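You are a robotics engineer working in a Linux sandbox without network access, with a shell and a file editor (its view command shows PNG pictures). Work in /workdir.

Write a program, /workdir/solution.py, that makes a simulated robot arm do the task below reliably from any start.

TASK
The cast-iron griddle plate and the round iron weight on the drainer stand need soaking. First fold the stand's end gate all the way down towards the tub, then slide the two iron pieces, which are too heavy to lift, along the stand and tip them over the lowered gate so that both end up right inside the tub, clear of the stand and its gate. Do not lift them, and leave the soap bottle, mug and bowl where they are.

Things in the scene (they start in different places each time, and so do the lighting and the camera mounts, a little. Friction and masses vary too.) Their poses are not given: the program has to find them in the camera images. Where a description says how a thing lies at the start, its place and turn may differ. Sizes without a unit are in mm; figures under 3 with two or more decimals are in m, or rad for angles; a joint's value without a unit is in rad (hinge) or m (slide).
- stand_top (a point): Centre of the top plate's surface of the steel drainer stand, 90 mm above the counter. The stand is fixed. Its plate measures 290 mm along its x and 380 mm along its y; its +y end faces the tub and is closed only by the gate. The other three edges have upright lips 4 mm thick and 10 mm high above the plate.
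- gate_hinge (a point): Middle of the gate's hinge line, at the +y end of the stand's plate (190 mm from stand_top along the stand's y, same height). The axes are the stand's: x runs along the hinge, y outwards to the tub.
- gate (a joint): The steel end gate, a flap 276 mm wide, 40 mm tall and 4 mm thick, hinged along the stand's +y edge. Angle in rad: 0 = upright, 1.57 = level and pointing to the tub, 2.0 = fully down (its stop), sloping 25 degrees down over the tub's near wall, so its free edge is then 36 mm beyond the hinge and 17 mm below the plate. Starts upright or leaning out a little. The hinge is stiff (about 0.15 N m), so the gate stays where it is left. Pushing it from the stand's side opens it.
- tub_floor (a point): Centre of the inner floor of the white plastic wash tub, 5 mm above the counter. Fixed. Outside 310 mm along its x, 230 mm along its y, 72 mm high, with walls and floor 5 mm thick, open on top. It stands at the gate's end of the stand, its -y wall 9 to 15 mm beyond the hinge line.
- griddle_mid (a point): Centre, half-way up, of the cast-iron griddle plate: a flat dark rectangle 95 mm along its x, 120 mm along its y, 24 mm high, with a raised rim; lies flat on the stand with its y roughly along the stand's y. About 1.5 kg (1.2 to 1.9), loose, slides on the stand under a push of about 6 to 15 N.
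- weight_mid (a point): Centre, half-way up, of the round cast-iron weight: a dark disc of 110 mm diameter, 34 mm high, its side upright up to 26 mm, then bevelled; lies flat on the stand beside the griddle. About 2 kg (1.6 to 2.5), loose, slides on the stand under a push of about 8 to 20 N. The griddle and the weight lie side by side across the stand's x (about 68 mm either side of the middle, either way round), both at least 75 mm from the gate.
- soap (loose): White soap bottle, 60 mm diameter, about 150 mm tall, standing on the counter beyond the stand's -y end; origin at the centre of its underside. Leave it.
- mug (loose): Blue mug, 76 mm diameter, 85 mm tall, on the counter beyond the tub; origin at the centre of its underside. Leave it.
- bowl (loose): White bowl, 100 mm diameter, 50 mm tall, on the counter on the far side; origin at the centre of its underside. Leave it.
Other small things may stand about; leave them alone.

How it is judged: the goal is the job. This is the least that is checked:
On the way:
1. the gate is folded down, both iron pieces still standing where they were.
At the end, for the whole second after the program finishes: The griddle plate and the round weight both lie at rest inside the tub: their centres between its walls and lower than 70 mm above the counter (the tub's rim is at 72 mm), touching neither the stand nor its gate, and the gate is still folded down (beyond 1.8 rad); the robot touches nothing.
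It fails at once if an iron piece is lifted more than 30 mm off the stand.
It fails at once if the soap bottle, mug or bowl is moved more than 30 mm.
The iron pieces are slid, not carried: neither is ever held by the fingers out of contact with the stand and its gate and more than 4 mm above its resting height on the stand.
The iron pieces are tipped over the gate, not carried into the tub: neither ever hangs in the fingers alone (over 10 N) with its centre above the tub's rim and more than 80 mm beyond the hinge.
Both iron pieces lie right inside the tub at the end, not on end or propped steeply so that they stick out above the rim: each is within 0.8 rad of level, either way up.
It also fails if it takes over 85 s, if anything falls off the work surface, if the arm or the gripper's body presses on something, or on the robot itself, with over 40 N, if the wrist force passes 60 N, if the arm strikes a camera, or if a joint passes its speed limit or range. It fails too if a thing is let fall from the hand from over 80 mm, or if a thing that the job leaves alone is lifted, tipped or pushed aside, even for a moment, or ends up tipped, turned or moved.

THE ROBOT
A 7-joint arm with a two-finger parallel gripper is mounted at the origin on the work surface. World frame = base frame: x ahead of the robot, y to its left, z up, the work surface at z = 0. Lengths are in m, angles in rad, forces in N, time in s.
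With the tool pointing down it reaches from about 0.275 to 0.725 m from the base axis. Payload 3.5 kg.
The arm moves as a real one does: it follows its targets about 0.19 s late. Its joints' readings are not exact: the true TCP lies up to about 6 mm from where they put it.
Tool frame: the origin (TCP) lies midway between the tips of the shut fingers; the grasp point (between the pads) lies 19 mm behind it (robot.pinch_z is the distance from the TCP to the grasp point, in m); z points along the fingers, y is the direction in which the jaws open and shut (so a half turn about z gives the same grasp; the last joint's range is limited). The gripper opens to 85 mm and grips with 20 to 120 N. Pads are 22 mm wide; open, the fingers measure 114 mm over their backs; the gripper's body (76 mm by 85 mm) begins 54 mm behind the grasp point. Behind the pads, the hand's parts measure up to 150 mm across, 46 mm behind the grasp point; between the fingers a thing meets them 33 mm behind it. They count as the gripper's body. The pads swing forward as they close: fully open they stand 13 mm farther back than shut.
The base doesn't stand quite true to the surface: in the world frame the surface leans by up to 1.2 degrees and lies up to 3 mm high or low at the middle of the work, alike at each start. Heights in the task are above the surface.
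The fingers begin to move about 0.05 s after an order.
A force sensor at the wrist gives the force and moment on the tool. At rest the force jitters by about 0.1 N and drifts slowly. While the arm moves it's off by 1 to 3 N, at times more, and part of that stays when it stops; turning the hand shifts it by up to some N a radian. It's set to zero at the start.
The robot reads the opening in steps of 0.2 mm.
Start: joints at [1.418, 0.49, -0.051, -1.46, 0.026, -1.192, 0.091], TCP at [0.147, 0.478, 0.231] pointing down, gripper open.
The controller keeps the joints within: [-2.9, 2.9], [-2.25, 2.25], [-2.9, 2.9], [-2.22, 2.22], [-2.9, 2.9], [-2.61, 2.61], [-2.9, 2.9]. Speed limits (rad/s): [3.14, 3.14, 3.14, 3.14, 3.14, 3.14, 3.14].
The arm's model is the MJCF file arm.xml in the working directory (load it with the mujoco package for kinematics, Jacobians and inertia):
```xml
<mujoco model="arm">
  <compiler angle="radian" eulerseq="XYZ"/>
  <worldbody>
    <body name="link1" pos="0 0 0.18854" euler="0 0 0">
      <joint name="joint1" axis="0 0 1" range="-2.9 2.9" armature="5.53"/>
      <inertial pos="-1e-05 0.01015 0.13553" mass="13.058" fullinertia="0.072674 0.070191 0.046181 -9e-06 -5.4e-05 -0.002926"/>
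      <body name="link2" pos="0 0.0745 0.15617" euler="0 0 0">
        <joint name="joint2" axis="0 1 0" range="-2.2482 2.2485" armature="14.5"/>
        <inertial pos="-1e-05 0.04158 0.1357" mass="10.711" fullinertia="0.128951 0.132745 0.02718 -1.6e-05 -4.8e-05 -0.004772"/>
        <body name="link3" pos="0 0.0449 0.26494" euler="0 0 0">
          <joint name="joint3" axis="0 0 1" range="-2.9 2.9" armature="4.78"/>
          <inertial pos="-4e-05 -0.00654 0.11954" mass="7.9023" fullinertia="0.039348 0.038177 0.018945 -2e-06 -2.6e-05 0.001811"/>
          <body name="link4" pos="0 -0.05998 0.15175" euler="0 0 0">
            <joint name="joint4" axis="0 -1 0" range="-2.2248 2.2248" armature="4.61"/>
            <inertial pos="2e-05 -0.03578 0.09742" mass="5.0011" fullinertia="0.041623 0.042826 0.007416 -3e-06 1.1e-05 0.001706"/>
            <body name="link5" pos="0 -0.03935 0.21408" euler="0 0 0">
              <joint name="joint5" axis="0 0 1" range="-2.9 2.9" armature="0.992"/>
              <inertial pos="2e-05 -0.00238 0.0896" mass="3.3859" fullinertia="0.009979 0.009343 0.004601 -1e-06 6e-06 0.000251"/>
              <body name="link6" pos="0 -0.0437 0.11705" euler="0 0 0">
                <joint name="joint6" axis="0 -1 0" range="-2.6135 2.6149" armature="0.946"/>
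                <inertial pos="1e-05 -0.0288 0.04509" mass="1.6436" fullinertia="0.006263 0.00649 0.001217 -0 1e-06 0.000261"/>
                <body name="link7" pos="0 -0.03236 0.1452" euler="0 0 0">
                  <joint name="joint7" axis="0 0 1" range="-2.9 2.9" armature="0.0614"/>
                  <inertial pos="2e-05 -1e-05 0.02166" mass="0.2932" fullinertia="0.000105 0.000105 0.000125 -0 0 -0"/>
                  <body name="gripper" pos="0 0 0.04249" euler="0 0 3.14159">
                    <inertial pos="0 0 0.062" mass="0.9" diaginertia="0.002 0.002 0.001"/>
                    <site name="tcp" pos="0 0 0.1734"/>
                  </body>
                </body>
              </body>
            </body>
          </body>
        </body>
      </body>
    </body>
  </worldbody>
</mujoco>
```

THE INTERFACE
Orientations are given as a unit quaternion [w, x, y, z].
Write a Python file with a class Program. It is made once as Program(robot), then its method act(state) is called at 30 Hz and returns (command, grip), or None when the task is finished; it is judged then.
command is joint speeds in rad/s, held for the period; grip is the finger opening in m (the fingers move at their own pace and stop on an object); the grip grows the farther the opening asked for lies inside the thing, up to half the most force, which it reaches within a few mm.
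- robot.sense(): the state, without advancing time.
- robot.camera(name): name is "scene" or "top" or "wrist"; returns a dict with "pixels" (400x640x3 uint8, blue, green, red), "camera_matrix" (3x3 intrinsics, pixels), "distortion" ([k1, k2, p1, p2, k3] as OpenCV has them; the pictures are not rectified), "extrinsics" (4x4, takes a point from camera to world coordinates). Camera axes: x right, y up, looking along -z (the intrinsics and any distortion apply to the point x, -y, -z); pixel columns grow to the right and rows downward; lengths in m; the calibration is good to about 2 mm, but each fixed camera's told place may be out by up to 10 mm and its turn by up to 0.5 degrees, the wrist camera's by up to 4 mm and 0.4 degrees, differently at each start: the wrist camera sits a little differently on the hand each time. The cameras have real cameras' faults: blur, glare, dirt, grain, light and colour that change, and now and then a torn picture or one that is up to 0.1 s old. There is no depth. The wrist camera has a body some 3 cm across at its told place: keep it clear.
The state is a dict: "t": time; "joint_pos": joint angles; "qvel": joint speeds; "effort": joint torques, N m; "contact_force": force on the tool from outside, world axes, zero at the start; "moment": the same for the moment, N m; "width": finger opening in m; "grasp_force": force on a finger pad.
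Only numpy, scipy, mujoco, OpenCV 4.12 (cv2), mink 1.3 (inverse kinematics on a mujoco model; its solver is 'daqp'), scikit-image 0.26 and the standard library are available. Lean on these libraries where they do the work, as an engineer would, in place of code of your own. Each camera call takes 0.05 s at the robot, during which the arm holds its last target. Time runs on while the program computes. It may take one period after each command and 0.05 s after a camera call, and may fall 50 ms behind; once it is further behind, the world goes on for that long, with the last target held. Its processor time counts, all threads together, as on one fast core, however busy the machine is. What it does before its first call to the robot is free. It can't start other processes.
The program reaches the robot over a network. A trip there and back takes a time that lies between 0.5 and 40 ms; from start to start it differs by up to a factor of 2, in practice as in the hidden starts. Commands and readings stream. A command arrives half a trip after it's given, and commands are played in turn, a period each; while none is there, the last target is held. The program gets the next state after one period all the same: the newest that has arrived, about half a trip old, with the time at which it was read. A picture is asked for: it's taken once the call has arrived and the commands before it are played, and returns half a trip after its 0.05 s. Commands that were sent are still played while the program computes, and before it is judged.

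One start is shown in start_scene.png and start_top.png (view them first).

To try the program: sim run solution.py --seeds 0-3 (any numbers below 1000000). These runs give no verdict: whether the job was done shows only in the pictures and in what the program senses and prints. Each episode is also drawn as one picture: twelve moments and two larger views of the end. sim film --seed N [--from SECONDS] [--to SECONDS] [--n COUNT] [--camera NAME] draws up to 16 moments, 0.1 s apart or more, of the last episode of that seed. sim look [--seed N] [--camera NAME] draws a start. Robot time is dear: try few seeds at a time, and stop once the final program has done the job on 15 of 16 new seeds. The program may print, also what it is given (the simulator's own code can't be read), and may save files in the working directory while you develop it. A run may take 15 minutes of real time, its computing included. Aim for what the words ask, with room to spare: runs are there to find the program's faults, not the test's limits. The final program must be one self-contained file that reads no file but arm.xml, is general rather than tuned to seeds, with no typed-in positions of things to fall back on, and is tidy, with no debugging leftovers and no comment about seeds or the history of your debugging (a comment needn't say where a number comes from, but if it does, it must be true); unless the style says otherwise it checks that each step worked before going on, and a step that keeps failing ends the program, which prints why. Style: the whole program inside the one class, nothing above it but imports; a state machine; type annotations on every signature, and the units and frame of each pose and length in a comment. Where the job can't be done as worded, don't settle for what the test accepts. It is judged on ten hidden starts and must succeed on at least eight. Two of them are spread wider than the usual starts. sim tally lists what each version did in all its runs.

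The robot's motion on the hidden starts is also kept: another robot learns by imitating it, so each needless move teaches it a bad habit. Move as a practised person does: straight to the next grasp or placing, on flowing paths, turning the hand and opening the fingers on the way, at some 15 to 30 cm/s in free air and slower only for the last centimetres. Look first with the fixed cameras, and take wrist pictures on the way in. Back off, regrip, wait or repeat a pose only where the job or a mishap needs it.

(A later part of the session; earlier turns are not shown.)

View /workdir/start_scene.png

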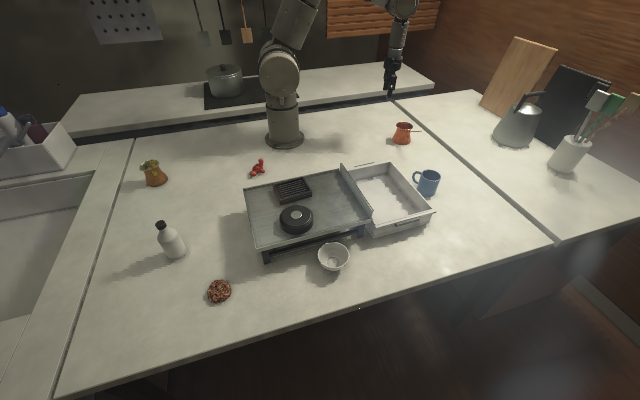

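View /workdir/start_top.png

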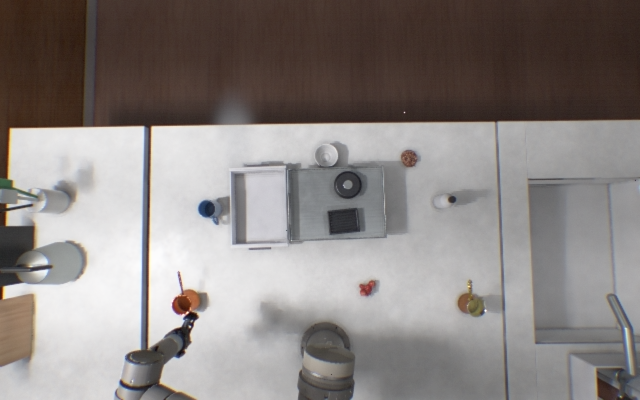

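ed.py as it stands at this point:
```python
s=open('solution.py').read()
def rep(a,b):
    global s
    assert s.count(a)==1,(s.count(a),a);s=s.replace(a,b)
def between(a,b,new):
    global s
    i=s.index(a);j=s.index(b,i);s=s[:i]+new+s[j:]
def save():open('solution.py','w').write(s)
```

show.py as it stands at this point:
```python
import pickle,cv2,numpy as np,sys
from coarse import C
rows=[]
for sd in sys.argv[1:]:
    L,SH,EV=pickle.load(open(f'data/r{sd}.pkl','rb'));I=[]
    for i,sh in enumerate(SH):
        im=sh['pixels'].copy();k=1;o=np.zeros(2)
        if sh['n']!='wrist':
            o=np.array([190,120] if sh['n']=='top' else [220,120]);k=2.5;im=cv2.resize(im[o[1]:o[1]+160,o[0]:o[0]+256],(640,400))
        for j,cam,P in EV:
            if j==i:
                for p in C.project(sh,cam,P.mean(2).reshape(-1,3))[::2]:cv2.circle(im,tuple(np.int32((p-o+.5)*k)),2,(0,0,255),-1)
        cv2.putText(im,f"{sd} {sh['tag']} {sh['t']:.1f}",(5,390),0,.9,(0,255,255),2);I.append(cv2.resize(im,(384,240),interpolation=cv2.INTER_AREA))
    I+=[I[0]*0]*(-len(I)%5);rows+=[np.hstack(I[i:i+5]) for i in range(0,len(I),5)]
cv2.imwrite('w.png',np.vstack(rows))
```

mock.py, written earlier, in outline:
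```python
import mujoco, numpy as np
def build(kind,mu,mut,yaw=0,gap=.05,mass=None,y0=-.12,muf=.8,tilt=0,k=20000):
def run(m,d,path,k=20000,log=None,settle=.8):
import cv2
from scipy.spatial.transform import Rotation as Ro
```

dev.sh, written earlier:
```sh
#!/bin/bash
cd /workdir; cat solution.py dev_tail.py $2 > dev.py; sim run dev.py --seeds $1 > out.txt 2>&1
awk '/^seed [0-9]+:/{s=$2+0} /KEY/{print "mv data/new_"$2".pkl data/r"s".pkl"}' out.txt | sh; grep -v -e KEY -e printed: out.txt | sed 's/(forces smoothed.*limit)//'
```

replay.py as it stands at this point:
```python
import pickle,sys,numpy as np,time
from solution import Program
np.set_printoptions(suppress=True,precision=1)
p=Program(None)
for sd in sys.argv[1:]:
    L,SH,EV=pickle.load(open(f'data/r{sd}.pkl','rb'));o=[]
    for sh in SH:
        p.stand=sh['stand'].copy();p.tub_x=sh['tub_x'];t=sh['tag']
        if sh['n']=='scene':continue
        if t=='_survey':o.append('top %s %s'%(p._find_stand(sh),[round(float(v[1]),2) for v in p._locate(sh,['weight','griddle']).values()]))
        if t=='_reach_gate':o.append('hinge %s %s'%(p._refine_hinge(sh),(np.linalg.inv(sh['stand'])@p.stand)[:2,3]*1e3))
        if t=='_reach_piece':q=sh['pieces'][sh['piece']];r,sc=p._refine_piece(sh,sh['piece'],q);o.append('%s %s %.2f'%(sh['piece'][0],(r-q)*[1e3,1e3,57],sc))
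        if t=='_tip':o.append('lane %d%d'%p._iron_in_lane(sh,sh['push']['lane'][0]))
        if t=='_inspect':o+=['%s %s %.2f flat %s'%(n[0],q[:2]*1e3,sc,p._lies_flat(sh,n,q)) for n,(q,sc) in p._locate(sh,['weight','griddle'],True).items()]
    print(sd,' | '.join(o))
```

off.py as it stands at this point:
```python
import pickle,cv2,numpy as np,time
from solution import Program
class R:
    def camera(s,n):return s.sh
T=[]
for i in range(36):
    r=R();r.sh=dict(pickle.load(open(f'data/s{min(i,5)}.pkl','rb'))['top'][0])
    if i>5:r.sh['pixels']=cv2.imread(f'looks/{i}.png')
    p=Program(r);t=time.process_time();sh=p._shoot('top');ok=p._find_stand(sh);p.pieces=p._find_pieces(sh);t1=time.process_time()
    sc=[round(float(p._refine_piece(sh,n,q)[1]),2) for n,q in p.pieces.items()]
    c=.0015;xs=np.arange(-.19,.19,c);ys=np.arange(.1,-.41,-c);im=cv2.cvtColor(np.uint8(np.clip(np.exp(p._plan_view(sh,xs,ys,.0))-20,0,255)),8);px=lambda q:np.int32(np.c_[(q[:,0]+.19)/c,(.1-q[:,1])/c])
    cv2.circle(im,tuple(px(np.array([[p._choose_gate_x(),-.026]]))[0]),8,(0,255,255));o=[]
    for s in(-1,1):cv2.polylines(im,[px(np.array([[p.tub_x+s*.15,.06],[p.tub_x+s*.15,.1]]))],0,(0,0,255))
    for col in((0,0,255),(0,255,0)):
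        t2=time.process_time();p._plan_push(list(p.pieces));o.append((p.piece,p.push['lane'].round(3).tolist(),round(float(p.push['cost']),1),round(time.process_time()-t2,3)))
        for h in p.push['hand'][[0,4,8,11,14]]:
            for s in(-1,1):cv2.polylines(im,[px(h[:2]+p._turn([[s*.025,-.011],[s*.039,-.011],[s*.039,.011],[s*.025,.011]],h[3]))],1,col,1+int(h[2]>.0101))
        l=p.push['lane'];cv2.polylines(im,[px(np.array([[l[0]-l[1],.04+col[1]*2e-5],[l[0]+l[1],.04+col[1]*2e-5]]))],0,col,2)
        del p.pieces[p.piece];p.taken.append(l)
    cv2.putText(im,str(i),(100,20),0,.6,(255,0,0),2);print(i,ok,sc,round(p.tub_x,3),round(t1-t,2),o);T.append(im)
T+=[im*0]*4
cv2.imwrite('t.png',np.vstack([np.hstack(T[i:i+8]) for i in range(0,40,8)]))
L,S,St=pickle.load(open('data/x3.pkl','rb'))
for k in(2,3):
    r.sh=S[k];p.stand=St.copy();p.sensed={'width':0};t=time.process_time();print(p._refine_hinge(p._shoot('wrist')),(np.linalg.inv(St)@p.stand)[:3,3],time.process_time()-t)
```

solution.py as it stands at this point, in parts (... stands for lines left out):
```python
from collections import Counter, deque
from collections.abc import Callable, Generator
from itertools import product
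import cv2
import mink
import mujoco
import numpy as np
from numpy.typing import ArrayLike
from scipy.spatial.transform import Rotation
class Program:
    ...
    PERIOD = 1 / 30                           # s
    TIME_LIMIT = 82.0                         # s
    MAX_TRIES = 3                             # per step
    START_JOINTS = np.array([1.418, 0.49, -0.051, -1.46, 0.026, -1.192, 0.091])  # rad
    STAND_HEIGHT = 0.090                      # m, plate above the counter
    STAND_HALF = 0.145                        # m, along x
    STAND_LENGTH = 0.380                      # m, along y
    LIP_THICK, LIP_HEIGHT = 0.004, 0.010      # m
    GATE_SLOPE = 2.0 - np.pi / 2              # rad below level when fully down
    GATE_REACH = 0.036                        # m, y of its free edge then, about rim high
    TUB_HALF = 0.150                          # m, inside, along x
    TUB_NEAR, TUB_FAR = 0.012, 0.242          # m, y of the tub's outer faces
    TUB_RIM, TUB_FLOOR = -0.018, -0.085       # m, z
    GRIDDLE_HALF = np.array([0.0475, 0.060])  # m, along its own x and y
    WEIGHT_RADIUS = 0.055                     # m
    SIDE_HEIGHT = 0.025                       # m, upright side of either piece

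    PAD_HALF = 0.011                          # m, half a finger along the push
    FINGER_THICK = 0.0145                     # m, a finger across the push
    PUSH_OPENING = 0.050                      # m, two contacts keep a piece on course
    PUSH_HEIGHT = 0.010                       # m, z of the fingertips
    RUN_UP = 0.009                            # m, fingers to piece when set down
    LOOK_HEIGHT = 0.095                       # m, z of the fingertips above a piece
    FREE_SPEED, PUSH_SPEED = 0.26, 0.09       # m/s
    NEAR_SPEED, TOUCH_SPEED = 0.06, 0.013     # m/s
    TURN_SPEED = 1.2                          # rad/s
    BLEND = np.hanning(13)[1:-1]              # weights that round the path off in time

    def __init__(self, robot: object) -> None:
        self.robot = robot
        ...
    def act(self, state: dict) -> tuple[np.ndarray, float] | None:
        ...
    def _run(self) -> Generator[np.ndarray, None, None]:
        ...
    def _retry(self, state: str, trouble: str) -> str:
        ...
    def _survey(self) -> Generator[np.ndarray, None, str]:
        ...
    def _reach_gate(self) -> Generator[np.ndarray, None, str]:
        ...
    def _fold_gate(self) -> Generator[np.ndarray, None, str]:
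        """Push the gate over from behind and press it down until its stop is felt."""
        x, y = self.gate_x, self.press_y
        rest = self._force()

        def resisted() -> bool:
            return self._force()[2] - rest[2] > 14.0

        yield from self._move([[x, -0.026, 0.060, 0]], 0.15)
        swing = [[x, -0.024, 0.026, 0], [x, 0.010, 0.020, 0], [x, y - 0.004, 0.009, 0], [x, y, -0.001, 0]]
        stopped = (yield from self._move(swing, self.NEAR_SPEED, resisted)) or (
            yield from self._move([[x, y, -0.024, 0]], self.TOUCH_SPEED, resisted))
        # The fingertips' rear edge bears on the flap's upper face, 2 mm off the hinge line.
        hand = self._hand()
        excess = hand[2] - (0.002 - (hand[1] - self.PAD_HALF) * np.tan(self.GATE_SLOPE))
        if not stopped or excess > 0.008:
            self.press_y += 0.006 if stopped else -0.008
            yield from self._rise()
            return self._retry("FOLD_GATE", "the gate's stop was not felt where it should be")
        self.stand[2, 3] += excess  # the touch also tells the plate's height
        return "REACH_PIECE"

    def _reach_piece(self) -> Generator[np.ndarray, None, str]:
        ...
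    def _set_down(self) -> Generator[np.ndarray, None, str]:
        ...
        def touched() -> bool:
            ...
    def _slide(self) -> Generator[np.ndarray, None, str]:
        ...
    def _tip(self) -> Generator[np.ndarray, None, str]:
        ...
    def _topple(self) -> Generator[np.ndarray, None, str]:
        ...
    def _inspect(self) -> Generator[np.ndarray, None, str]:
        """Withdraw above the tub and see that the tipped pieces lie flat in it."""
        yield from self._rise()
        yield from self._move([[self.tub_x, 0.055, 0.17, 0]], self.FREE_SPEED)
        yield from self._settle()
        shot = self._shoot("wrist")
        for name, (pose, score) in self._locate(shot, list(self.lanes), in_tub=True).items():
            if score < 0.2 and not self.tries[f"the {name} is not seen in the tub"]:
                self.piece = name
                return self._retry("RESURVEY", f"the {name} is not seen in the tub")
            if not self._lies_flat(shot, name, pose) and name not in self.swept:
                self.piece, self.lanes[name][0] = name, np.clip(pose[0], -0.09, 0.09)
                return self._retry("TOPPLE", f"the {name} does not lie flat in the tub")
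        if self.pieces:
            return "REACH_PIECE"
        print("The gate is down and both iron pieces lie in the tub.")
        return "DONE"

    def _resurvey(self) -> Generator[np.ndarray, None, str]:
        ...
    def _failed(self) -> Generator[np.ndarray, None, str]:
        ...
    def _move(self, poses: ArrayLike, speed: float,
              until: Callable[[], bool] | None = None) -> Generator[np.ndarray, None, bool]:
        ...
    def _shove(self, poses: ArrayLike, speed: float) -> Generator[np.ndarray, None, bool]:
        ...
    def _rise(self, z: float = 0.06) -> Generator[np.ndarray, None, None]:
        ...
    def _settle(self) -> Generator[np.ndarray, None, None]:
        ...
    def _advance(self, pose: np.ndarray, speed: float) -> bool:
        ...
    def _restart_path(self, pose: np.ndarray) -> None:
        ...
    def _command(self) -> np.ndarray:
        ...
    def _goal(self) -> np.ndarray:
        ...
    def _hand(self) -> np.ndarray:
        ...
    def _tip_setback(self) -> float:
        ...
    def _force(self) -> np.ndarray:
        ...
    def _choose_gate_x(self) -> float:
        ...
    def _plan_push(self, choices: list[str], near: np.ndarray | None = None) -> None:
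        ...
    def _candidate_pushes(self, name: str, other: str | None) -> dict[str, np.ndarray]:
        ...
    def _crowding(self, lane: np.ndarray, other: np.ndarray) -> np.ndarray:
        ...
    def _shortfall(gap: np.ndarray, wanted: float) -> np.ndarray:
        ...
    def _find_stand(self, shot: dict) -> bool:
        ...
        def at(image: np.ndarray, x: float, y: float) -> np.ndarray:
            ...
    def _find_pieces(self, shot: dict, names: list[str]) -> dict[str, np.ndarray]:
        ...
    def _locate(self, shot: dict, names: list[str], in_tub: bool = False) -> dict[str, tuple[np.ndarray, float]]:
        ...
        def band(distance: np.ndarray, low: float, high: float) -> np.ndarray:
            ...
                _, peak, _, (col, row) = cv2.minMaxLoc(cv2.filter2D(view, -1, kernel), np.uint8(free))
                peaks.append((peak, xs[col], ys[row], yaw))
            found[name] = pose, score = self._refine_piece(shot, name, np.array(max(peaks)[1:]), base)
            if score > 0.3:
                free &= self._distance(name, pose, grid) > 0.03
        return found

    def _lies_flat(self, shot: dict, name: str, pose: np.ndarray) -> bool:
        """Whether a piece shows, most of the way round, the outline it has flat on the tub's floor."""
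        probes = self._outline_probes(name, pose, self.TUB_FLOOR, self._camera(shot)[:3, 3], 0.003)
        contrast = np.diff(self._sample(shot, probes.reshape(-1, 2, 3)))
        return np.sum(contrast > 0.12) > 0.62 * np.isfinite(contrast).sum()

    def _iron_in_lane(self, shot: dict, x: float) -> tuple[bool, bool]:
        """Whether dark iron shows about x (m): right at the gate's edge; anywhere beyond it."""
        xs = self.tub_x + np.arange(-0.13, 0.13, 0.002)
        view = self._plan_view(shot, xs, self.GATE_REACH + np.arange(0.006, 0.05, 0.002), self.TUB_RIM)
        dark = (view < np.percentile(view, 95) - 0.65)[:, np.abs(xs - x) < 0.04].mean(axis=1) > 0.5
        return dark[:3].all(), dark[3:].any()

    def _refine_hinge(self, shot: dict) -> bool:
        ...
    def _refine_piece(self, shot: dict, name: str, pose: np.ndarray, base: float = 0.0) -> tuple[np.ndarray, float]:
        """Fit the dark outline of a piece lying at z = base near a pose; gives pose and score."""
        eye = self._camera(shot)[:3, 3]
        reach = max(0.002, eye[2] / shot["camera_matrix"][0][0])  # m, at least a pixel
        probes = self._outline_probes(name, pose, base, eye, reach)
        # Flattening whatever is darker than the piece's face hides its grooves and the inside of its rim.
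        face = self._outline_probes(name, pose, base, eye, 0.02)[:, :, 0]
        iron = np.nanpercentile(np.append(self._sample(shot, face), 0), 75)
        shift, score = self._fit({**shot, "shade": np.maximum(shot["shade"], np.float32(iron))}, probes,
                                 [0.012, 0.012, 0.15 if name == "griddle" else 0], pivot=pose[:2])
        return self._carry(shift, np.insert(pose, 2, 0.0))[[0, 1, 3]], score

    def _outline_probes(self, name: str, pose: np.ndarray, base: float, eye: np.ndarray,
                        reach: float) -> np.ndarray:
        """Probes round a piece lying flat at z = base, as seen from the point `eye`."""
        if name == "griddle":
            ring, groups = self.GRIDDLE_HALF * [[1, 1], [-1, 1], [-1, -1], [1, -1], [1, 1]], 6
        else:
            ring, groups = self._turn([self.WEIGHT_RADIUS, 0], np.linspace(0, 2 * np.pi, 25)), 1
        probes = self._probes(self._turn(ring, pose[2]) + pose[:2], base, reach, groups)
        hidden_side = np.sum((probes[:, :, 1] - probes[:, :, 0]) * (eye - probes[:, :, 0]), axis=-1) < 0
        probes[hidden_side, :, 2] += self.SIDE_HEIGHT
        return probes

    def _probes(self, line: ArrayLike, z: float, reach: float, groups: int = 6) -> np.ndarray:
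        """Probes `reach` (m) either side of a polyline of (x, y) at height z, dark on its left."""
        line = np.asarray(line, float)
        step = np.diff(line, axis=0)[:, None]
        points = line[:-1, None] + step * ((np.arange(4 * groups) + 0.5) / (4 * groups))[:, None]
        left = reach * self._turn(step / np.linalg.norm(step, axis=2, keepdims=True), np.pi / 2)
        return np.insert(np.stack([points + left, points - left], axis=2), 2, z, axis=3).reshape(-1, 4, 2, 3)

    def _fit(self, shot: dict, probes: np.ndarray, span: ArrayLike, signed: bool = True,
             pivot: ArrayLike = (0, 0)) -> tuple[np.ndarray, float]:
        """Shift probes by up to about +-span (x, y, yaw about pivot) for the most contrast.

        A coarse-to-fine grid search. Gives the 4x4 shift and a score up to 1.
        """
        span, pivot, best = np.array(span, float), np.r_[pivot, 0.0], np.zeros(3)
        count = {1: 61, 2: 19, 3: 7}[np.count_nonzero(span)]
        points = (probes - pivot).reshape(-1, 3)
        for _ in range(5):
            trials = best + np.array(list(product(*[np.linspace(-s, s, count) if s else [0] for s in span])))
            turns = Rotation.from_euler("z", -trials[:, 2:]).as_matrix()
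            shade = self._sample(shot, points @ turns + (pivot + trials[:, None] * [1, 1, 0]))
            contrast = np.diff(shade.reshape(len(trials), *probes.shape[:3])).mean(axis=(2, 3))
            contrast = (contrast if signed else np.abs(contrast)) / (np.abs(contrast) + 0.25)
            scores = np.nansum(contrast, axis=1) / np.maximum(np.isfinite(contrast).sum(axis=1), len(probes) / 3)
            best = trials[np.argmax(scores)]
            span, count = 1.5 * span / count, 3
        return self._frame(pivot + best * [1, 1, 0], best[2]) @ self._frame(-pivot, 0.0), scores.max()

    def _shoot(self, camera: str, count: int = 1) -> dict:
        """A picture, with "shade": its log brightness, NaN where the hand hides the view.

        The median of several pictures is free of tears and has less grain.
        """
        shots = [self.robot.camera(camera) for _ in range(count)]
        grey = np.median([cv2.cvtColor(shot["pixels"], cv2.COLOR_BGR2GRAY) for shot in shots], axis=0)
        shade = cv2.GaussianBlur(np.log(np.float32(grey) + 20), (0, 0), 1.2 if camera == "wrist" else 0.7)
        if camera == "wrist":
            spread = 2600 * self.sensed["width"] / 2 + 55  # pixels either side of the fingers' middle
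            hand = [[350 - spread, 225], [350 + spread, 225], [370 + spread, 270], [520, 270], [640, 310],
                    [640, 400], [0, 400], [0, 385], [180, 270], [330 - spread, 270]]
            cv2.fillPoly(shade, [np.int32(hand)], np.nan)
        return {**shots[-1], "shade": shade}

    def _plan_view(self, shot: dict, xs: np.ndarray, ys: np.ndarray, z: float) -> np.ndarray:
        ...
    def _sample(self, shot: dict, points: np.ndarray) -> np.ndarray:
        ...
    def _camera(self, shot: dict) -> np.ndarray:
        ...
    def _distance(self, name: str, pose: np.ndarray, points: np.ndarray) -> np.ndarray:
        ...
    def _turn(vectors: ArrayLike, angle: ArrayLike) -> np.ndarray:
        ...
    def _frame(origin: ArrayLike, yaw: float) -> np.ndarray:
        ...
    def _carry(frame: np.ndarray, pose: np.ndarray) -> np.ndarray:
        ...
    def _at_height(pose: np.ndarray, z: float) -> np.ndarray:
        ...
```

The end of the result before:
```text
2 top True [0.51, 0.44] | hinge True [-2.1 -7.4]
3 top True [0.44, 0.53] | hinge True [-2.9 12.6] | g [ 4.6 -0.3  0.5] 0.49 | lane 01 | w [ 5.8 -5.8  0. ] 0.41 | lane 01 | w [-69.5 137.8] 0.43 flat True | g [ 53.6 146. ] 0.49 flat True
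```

```bash
cd /workdir; cat > p2.py <<'E'
from ed import *
rep('''        shift, score = self._fit({**shot, "shade": np.maximum(shot["shade"], np.float32(iron))}, probes,
                                 [0.012, 0.012, 0.15 if name == "griddle" else 0], pivot=pose[:2])
        return self._carry(shift, np.insert(pose, 2, 0.0))[[0, 1, 3]], score
''','''        shift, _ = self._fit({**shot, "shade": np.maximum(shot["shade"], np.float32(iron))}, probes,
                             [0.012, 0.012, 0.15 if name == "griddle" else 0], pivot=pose[:2])
        pose = self._carry(shift, np.insert(pose, 2, 0.0))[[0, 1, 3]]
        return pose, self._score(shot, self._outline_probes(name, pose, base, eye, reach)[None])[0]
''')
between('            shade = self._sample(shot, points @ turns','            best = trials[','''            moved = points @ turns + (pivot + trials[:, None] * [1, 1, 0])
            scores = self._score(shot, moved.reshape(-1, *probes.shape), signed)
''')
rep('''    def _shoot(''','''    def _score(self, shot: dict, trials: np.ndarray, signed: bool = True) -> np.ndarray:
        """For each of a stack of probes, the mean edge contrast over what is in view, up to 1."""
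        shade = self._sample(shot, trials.reshape(len(trials), -1, 3)).reshape(trials.shape[:-1])
        contrast = np.diff(shade).mean(axis=(2, 3))
        contrast = (contrast if signed else np.abs(contrast)) / (np.abs(contrast) + 0.25)
        return np.nansum(contrast, axis=1) / np.maximum(np.isfinite(contrast).sum(axis=1), trials.shape[1] / 3)

    def _shoot(''')
save()
E
python p2.py; python replay.py 2 3; python off.py 2>&1| cut -c1-24 | paste - - - - | head -9; ./dev.sh 0-2; ./dev.sh 6; python show.py 0 1 2 6
```

View /workdir/w.png

```text
2 top True [0.59, 0.48] | hinge True [-2.1 -7.4]
3 top True [0.63, 0.53] | hinge True [-2.9 12.6] | g [ 4.6 -0.3  0.5] 0.50 | lane 01 | w [ 5.8 -5.8  0. ] 0.65 | lane 01 | w [-69.5 137.8] 0.55 flat True | g [ 53.6 146. ] 0.50 flat True
Traceback (most recent c	  File "/workdir/off.py"	    p=Program(r);t=time.	                        
TypeError: Program._find			
seed 0: ran (23.12 s, 0.15 s of it while the program computed)
  peaks : {'wrist_N': 21.58, 'joint_speed': 0.25}
      0.4 _survey F max 0 medy 0.0 dz 90.0 fit[-0.4, -2.0, 0.0]/-0.01/0.25 fit[5.6, 0.0, 0.0]/0.00/0.30 fit[-0.1, -0.6, 0.0]/0.00/0.51 fit[0.3, 0.0, 0.0]/-0.06/0.56{'weight': [-0.047, -0.137, 0.0], 'griddle': [0.061, -0.274, 1.596]}[0.573 0.034]
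      3.3 _reach_gate F max 2 medy 0.2 dz 0.0 fit[2.7, 0.0, 0.0]/0.00/0.36 fit[0.0, 0.0, 0.0]/0.00/0.72
      6.9 _fold_gate F max 9 medy -1.7 dz -5.3
      8.9 _reach_piece F max 23 medy 0.0 dz 0.0 fit[-1.8, -4.7, 0.0]/0.00/0.52 weight yaw 0.20..-0.00 lane [-0.07   0.055] cost 0.5
      9.9 _set_down F max 1 medy -0.1 dz 0.0
     11.8 _slide F max 7 medy -3.0 dz 0.0
     12.9 _tip F max 6 medy -2.5 dz 0.0 _iron_in_lane=[0 1]
     15.1 _reach_piece F max 2 medy 0.1 dz 0.0 fit[-1.6, -4.3, 0.0]/0.02/0.55 griddle yaw 0.04..-0.00 lane [0.07 0.06] cost 0.8
     16.1 _set_down F max 1 medy 0.1 dz 0.0
     19.4 _slide F max 9 medy -2.9 dz 0.0
     20.5 _tip F max 4 medy -2.2 dz 0.0 _iron_in_lane=[0 1]
    The gate is down and both iron pieces lie in the tub.
     21.8 _inspect F max 2 medy 0.2 dz 0.0 fit[0.7, -1.5, 0.0]/0.00/0.28 fit[1.6, 1.3, 0.0]/-0.01/0.55 _lies_flat=1 _lies_flat=1
    slow [('_survey', 0.22), ('_inspect', 0.07)]
seed 1: ran (30.89 s, 0.15 s of it while the program computed)
  peaks : {'wrist_N': 20.15, 'joint_speed': 0.31}
      0.4 _survey F max 0 medy 0.0 dz 90.0 fit[-0.4, 0.9, 0.0]/-0.01/0.36 fit[-6.4, 0.0, 0.0]/0.00/0.31 fit[-0.6, 1.5, 0.0]/0.00/0.35 fit[-0.3, -1.0, 0.0]/0.01/0.44{'weight': [-0.012, -0.096, 0.0], 'griddle': [-0.032, -0.257, 0.532]}[0.516 0.246]
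      2.8 _reach_gate F max 2 medy 0.4 dz 0.0 fit[9.8, 0.0, 0.0]/0.00/0.29 fit[0.0, -16.1, 0.0]/0.00/0.52
      6.2 _fold_gate F max 10 medy -0.3 dz -1.0
      8.0 _reach_piece F max 22 medy 0.1 dz 0.0 fit[-3.8, 2.2, 0.0]/0.00/0.36 weight yaw -0.80..-0.00 lane [0.05  0.055] cost 0.9
      9.0 _set_down F max 1 medy 0.2 dz 0.0
     10.7 _slide F max 7 medy -2.7 dz 0.0
     11.8 _tip F max 6 medy -2.3 dz 0.0 _iron_in_lane=[0 1]
     13.8 _reach_piece F max 2 medy 0.6 dz 0.0 fit[-0.3, -4.0, 0.0]/0.03/0.45 griddle yaw 0.56..-0.00 lane [-0.08   0.048] cost 0.8
     14.8 _set_down F max 2 medy 0.7 dz 0.0
     17.9 _slide F max 8 medy -2.6 dz 0.0
     19.2 _tip F max 5 medy -1.8 dz 0.0 _iron_in_lane=[0 0]
    Trying again: the weight is not seen in the tub.
     20.5 _inspect F max 2 medy 0.2 dz 0.0 fit[-10.5, -1.3, 0.0]/0.00/0.22 fit[1.6, -1.6, 0.0]/-0.06/0.37
     21.8 _resurvey F max 2 medy 0.1 dz 0.0 fit[-4.1, 3.1, 0.0]/0.00/0.05
    Trying again: the weight does not lie flat in the tub.
     23.3 _inspect F max 2 medy 0.3 dz 0.0 fit[-10.5, -0.6, 0.0]/0.00/0.23 fit[1.6, -1.3, 0.0]/-0.05/0.38 _lies_flat=0
     28.1 _topple F max 2 medy 0.2 dz 0.0
    The gate is down and both iron pieces lie in the tub.
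     29.5 _inspect F max 2 medy 0.3 dz 0.0 fit[-10.7, -0.6, 0.0]/0.00/0.23 fit[1.6, 1.4, 0.0]/-0.02/0.38 _lies_flat=0 _lies_flat=1
    slow [('_survey', 0.22), ('_resurvey', 0.06), ('_topple', 0.07), ('_inspect', 0.07)]
seed 2: ran (24.87 s, 0.16 s of it while the program computed)
  peaks : {'wrist_N': 21.66, 'joint_speed': 0.25}
      0.4 _survey F max 0 medy 0.0 dz 90.0 fit[-1.8, 2.5, 0.0]/0.01/0.36 fit[1.3, 0.0, 0.0]/0.00/0.35 fit[0.4, -2.0, 0.0]/0.00/0.51 fit[-1.3, 0.3, 0.0]/-0.02/0.44{'weight': [-0.071, -0.186, 0.0], 'griddle': [0.039, -0.313, 1.721]}[0.588 0.066]
      3.3 _reach_gate F max 2 medy -0.2 dz 0.0 fit[-2.4, 0.0, 0.0]/0.00/0.32 fit[0.0, -7.4, 0.0]/0.00/0.70
      6.9 _fold_gate F max 9 medy -2.3 dz -4.9
      9.1 _reach_piece F max 23 medy -0.3 dz 0.0 fit[-0.7, 1.1, 0.0]/0.00/0.54 weight yaw -0.00..-0.00 lane [-0.07   0.055] cost 0.0
     10.0 _set_down F max 1 medy -0.4 dz 0.0
     12.3 _slide F max 11 medy -4.3 dz 0.0
     13.4 _tip F max 9 medy -4.9 dz 0.0 _iron_in_lane=[0 1]
     15.7 _reach_piece F max 2 medy -0.0 dz 0.0 fit[-2.4, 6.4, 0.0]/0.02/0.47 griddle yaw 0.17..0.00 lane [0.07 0.06] cost 2.6
     17.6 _set_down F max 14 medy -0.0 dz -2.1
     21.2 _slide F max 14 medy -3.3 dz 0.0
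     22.2 _tip F max 5 medy -2.9 dz 0.0 _iron_in_lane=[0 1]
    The gate is down and both iron pieces lie in the tub.
     23.5 _inspect F max 2 medy -0.3 dz 0.0 fit[1.0, -0.6, 0.0]/0.00/0.38 fit[3.0, 7.4, 0.0]/-0.01/0.40 _lies_flat=1 _lies_flat=1
    slow [('_survey', 0.23), ('_inspect', 0.06)]
seed 0 drawn, picture: /workdir/pics/film_12_0.png
seed 1 drawn, picture: /workdir/pics/film_12_1.png
seed 2 drawn, picture: /workdir/pics/film_12_2.png
3 run
seed 6: ran (21.92 s, 0.14 s of it while the program computed)
  peaks : {'wrist_N': 26.29, 'joint_speed': 0.25}
      0.4 _survey F max 0 medy 0.0 dz 90.0 fit[-1.4, 4.7, 0.0]/0.00/0.24 fit[12.9, 0.0, 0.0]/0.00/0.36 fit[0.9, -2.0, 0.0]/0.00/0.59 fit[0.3, 1.6, 0.0]/-0.01/0.57{'weight': [0.038, -0.285, 0.0], 'griddle': [0.001, -0.098, 1.821]}[0.54  0.203]
      2.6 _reach_gate F max 2 medy 0.1 dz 0.0 fit[9.1, 0.0, 0.0]/0.00/0.37 fit[0.0, -0.4, 0.0]/0.00/0.73
      6.1 _fold_gate F max 15 medy -2.3 dz -3.4
      8.0 _reach_piece F max 27 medy -0.1 dz 0.0 fit[-0.3, 6.7, 0.0]/0.00/0.43 griddle yaw 0.25..0.00 lane [-0.04  0.06] cost 1.4
      9.0 _set_down F max 1 medy 0.0 dz 0.0
     10.5 _slide F max 7 medy -1.9 dz 0.0
     11.5 _tip F max 5 medy -1.2 dz 0.0 _iron_in_lane=[0 1]
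     13.7 _reach_piece F max 2 medy 0.0 dz 0.0 fit[-0.7, 4.6, 0.0]/0.00/0.46 weight yaw -0.00..-0.00 lane [0.08  0.055] cost 3.0
     14.8 _set_down F max 1 medy -0.1 dz 0.0
     18.2 _slide F max 8 medy -3.7 dz 0.0
     19.3 _tip F max 6 medy -2.9 dz 0.0 _iron_in_lane=[0 1]
    The gate is down and both iron pieces lie in the tub.
     20.6 _inspect F max 2 medy 0.1 dz 0.0 fit[0.0, -0.4, 0.0]/0.00/0.56 fit[-1.9, 1.9, 0.0]/0.03/0.38 _lies_flat=1 _lies_flat=1
    slow [('_survey', 0.22), ('_inspect', 0.07)]
seed 6 drawn, picture: /workdir/pics/film_13_6.png
1 run
```

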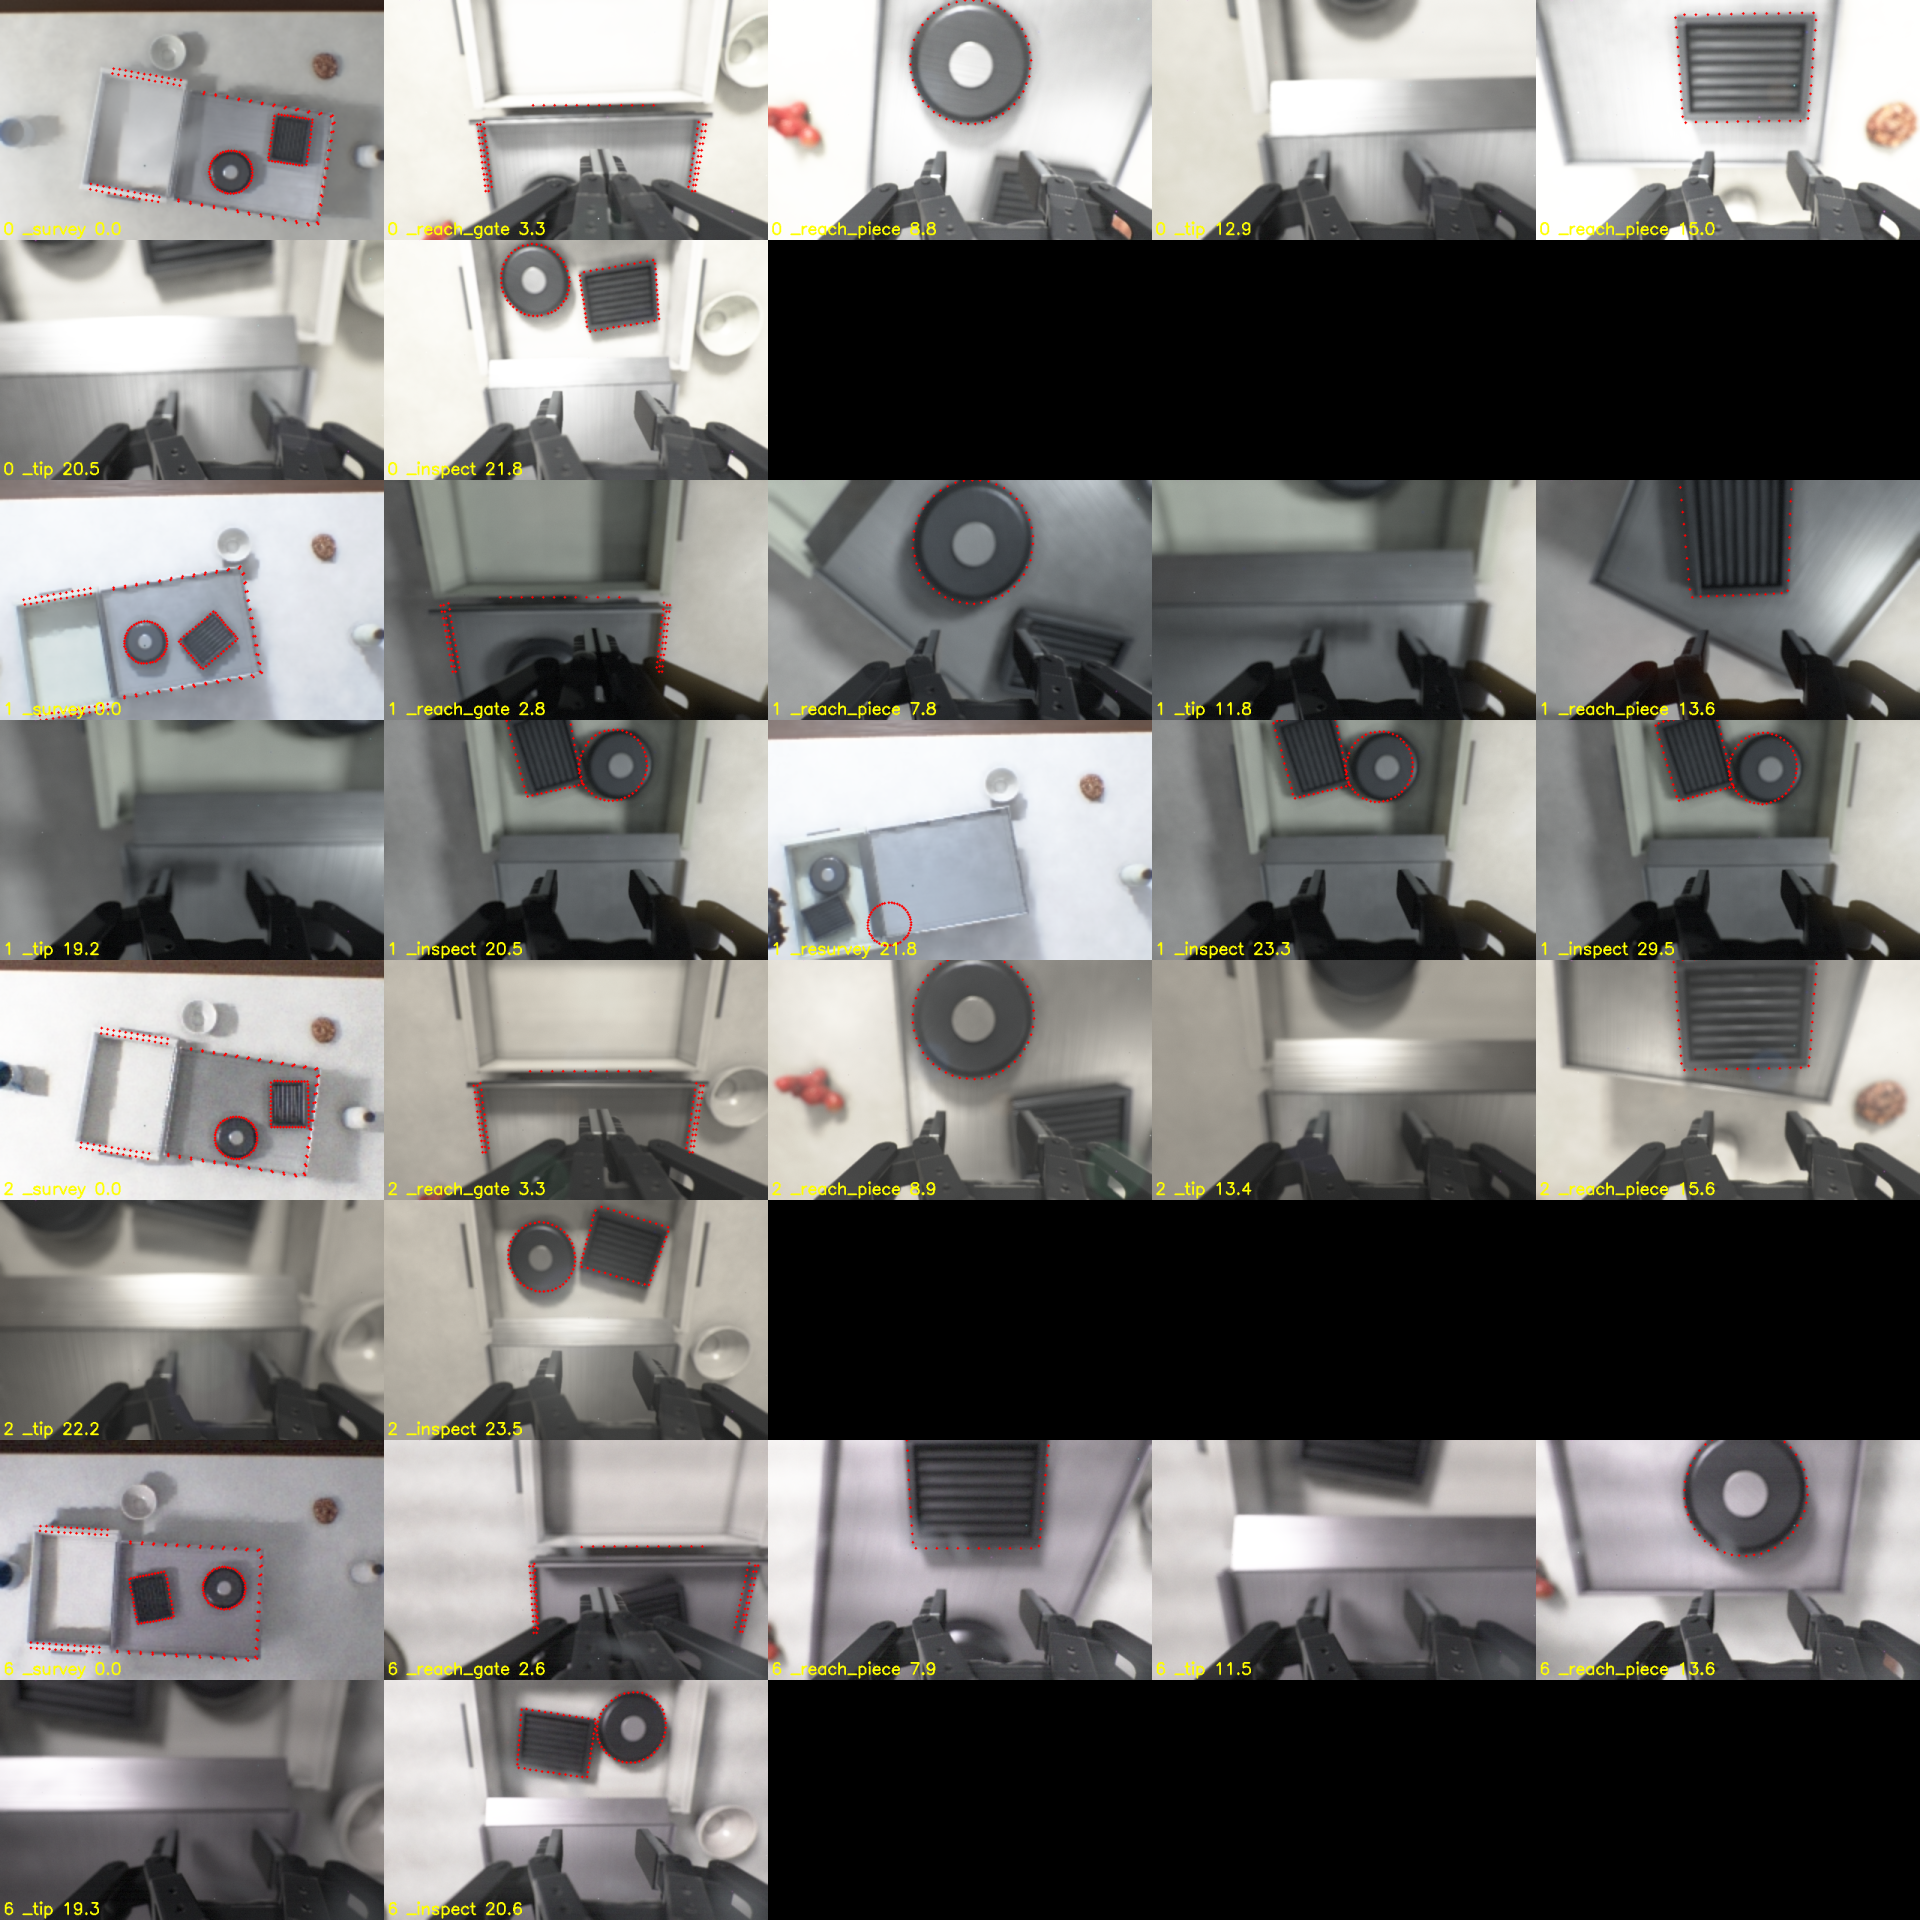

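```bash
cd /workdir; cat > p3.py <<'E'
from ed import *
between('        eye = self._camera(shot)[:3, 3]\n        reach','    def _probes(','''        eye = self._camera(shot)[:3, 3]
        probes = np.concatenate([self._outline_probes(name, pose, base, eye, reach) for reach in (0.002, 0.005)])
        # Flattening whatever is darker than the piece's face hides its grooves and the inside of its rim.
        face = self._outline_probes(name, pose, base, eye, 0.018)[:, :, 0]
        iron = np.nanpercentile(np.append(self._sample(shot, face), 0), 75 if name == "griddle" else 10)
        shift, score = self._fit({**shot, "shade": np.maximum(shot["shade"], np.float32(iron))}, probes,
                                 [0.012, 0.012, 0.15 if name == "griddle" else 0], pivot=pose[:2])
        return self._carry(shift, np.insert(pose, 2, 0.0))[[0, 1, 3]], score

    def _outline_probes(self, name: str, pose: np.ndarray, base: float, eye: np.ndarray,
                        reach: float) -> np.ndarray:
        """Probes `reach` (m) either side of a piece lying flat at z = base, seen from the point `eye`."""
        if name == "griddle":
            ring, groups = self.GRIDDLE_HALF * [[1, 1], [-1, 1], [-1, -1], [1, -1], [1, 1]], 6
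        else:
            ring, groups = self._turn([self.WEIGHT_RADIUS, 0], np.linspace(0, 2 * np.pi, 25)), 1
        probes = self._probes(self._turn(ring, pose[2]) + pose[:2], base, reach, groups)
        hidden_side = np.sum((probes[:, :, 1] - probes[:, :, 0]) * (eye - probes[:, :, 0]), axis=-1) < 0
        probes[hidden_side, :, 2] += self.SIDE_HEIGHT
        return probes

''')
between('    def _lies_flat(','    def _iron_in_lane(','''    def _lies_flat(self, shot: dict, name: str, pose: np.ndarray) -> bool:
        """Whether a piece is clear of the gate and shows the outline it has when flat in the tub."""
        probes = self._outline_probes(name, pose, self.TUB_FLOOR, self._camera(shot)[:3, 3], 0.005)
        contrast = np.diff(self._sample(shot, probes.reshape(-1, 2, 3)))
        clear = probes[:, :, 1, 1].min() > self.GATE_REACH
        return bool(clear and np.sum(contrast > 0.1) > 0.55 * np.isfinite(contrast).sum())

''')
rep('0.055, 0.17, 0]]','0.075, 0.17, 0]]');rep('[x, y, -0.001, 0]]','[x, y, -0.003, 0]]');rep('0.26, 0.09 ','0.26, 0.11 ')
save()
E
python p3.py; python replay.py 0 1 2 3 6
sed -i "s/p._find_pieces(sh)/p._find_pieces(sh,['weight','griddle'])/; s/p.taken.append(l)/p.lanes[p.piece]=l/" off.py; python off.py | cut -c1-22 | paste - - - - | head -9
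cat > e3.py <<'E'
from mock import *
from solution import Program
from collections import deque
class M(Program):
    def _force(s):return np.r_[0,s.F]+np.random.randn(3)*.3
    def _hand(s):return np.r_[0,s.d.qpos[7],s.d.qpos[8]-.09,0]
    def _shoot(s,*a):return None
    def _iron_in_lane(s,*a):return s.d.qpos[2]>.035 and s.d.qpos[1]<.09,True
    def _command(s):
        p=np.average(s.trail,axis=0,weights=s.BLEND);s.Q.append(np.r_[p[1],p[2]+.09+s.give]+s.err);tg=s.Q.popleft();d=s.d
        for i in range(33):
            v=(tg-s.f)/.05;s.f+=v*.001;d.qfrc_applied[6:]=np.array([6000,5000])*(s.f-d.qpos[7:])+400*(v-d.qvel[6:]);mujoco.mj_step(s.m,d);s.F+=(d.qfrc_constraint[6:]-s.F)/30;s.pk=max(s.pk,np.hypot(*s.F))
        return 0
def go(kind,yaw,b,mu,mut,err):
    s=M(None);s.m,s.d=build(kind,mu,mut,yaw,y0=-.1,mass=2.5 if kind=='w' else 1.9);h=np.array([0,-.1-b-.022,.01,0]);s.err=np.array(err);s._hand=lambda:M._hand(s)-np.r_[0,err,0]
    s.f=np.r_[h[1],.1]+err;s.d.qpos[7:]=s.f;s.F=np.zeros(2);s.pk=0;s.Q=deque([s.f.copy()]*5);s._restart_path(h);s.piece='p';s.pieces={'p':0}
    s.push={'hand':np.array([h,h+[0,.009,0,0],[0,-b-.011,.01,0]]),'lane':np.zeros(2)};st='SLIDE';o='';s._retry=lambda a,b:a+'!'
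    while st.rstrip('!') in('SLIDE','TIP','TOPPLE'):
        g=getattr(s,'_'+st.lower().rstrip('!'))()
        try:
            while 1:next(g)
        except StopIteration as e:st=e.value;o+=('T' if 'TOPPLE' in st else '')+'!'*('!' in st)
    for g in(s._rise(),s._settle(),s._settle()):list(g)
    return '%-2s y%4.0f a%4.0f F%3.0f'%(o,s.d.qpos[1]*1e3,np.degrees(np.arccos(np.clip(s.d.xmat[s.m.body('p').id][8],-1,1))),s.pk)
for kind,yaw,b in CASES:
    for err in([0,0],[-.005,.003],[.005,-.003]):print(kind,round(yaw,1),' | '.join(go(kind,yaw,b,mu,mut,err) for mu,mut in((.2,.2),(.3,.3),(.4,.4),(.5,.5),(.3,.7),(.65,.65),(.8,.8))))
E
python e3.py
cat > ga.py <<'E'
import pickle,sys,numpy as np
from solution import Program
p=Program(None)
for sd in sys.argv[1:]:
    SH=pickle.load(open(f'data/r{sd}.pkl','rb'))[1];sh=[x for x in SH if x['tag']=='_inspect' and x['n']=='wrist'][-1];p.stand=sh['stand'];R=[]
    for a in np.arange(1.4,2.4,.02):
        P=np.concatenate([p._probes([[s*.138,.002],[s*.138,.038]],0,.001,4) for s in(-1,1)]+[p._probes([[-.13,.04],[.13,.04]],0,.001,4)]);r=P[...,1].copy();P[...,1]=r*np.sin(a);P[...,2]=r*np.cos(a)
        P=np.concatenate([P]+[p._probes([[s*.145,-.003],[s*.145,-.04]],.01,.001,3) for s in(-1,1)])
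        D=np.array([[x,y,z] for x in np.arange(-.006,.0061,.001) for y in np.arange(-.008,.0081,.001) for z in np.arange(-.008,.0081,.002)]);R.append((p._score(sh,P+D[:,None,None,None],False).max(),a))
    print(sd,round(max(R)[1],2),end='; ')
E
python ga.py 0 1 2 3 6
```

```text
0 top True [0.5, 0.51] | hinge True [2.7 0. ] | w [-1.8 -4.6  0. ] 0.63 | lane 01 | g [-1.6 -4.6  0.9] 0.59 | lane 01 | w [-75.7 152.6] 0.47 flat True | g [ 62.6 126.6] 0.61 flat True
1 top True [0.38, 0.4] | hinge True [  9.8 -16.1] | w [-4.   2.4  0. ] 0.48 | lane 01 | g [-1.6 -4.6  2.6] 0.46 | lane 00 | w [ 49.3 143. ] 0.29 flat True | g [-72.4 161.8] 0.44 flat True | w [ 49.8 142.6] 0.30 flat True | g [-72.7 162.7] 0.45 flat True | w [ 49.3 142.9] 0.30 flat True | g [-72.7 162.8] 0.45 flat True
2 top True [0.49, 0.4] | hinge True [-2.4 -7.4] | w [-1.   1.2  0. ] 0.59 | lane 01 | g [-2.4  5.9  0.7] 0.50 | lane 01 | w [-69.5 125.4] 0.51 flat True | g [ 63.7 140.7] 0.45 flat True
3 top True [0.47, 0.48] | hinge True [-2.9 12.6] | g [ 4.6 -1.1  0.7] 0.54 | lane 01 | w [ 5.9 -6.1  0. ] 0.61 | lane 01 | w [-69.3 140.5] 0.58 flat True | g [ 53.6 146.6] 0.57 flat True
6 top True [0.57, 0.52] | hinge True [ 9.1 -0.4] | g [0.3 6.4 0.3] 0.48 | lane 01 | w [-1.2  5.6  0. ] 0.61 | lane 01 | w [ 88.2 139.6] 0.61 flat True | g [-37.4 115.1] 0.45 flat True
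0 True [0.5, 0.51] 0.0	1 True [0.37, 0.4] -0.	2 True [0.5, 0.37] 0.0	3 True [0.47, 0.49] -0
4 True [0.46, 0.5] 0.0	5 True [0.5, 0.46] -0.	6 True [0.57, 0.53] 0.	7 True [0.5, 0.52] 0.0
8 True [0.56, 0.56] 0.	9 True [0.54, 0.53] -0	10 True [0.46, 0.46] 0	11 True [0.45, 0.46] -
12 True [0.51, 0.54] 0	13 True [0.53, 0.51] -	14 True [0.5, 0.5] 0.0	15 True [0.58, 0.56] -
16 True [0.55, 0.46] 0	17 True [0.47, 0.49] 0	18 True [0.47, 0.54] 0	19 True [0.46, 0.48] -
20 True [0.51, 0.5] -0	21 True [0.5, 0.49] 0.		
w 0    y 131 a   0 F  9 | T  y  87 a   0 F 13 | T  y  96 a   0 F 29 | T  y 159 a 180 F 26 | T! y  74 a  49 F 62 | T  y 161 a 180 F 34 | T  y 137 a 180 F 39
w 0    y 135 a   0 F  9 | T  y  87 a   0 F 14 | T  y 179 a 180 F 30 | T  y 154 a 180 F 26 | T! y  75 a  48 F 59 | T  y 158 a 180 F 33 | T! y  28 a  25 F 73
w 0    y 135 a   0 F  9 | T  y  88 a   0 F 13 | T  y  88 a   0 F 21 |    y 153 a 180 F 25 | T! y  74 a  49 F 63 |    y 155 a 180 F 33 |    y 127 a 180 F 41
g 0    y 146 a   0 F  6 |    y 110 a   0 F  8 | T  y  91 a   0 F 12 | T! y  59 a  57 F 46 | T  y  87 a   0 F 32 | T! y  55 a  63 F 43 |    y 147 a 180 F 32
g 0    y 143 a   0 F  6 |    y 108 a   0 F  8 | T  y  90 a   0 F 12 | T! y  58 a  58 F 46 | T! y  87 a  37 F 48 | T  y 154 a 180 F 24 | T  y 149 a 180 F 33
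g 0    y 142 a   0 F  6 |    y 102 a   0 F  9 | T  y  93 a   0 F 12 | T  y  90 a   0 F 19 | T  y  88 a   0 F 33 | T! y  56 a  62 F 45 | T! y  55 a  65 F 42
g 1.6    y 115 a   0 F  6 |    y  86 a   0 F  9 | T! y  67 a  55 F 53 | T  y 136 a 180 F 16 | T! y  77 a  47 F 52 | T  y 132 a 180 F 24 | T  y 128 a 180 F 33
g 1.6    y 114 a   0 F  6 |    y  83 a   0 F  8 | T! y  68 a  54 F 49 | T  y 137 a 180 F 17 | T! y  76 a  48 F 42 | T  y 134 a 180 F 24 | T  y 130 a 180 F 32
g 1.6    y 109 a   0 F  6 |    y  87 a   0 F  8 | T  y  79 a   0 F 21 |    y 138 a 180 F 18 | T! y  77 a  47 F 58 |    y 131 a 180 F 24 | T  y 128 a 180 F 33
0 1.82; 1 1.46; 2 1.4; 3 1.88; 6 1.84; 
Traceback (most recent call last):
  File "/workdir/off.py", line 19, in <module>
    del p.pieces[p.piece];p.lanes[p.piece]=l
        ~~~~~~~~^^^^^^^^^
KeyError: 'weight'
```

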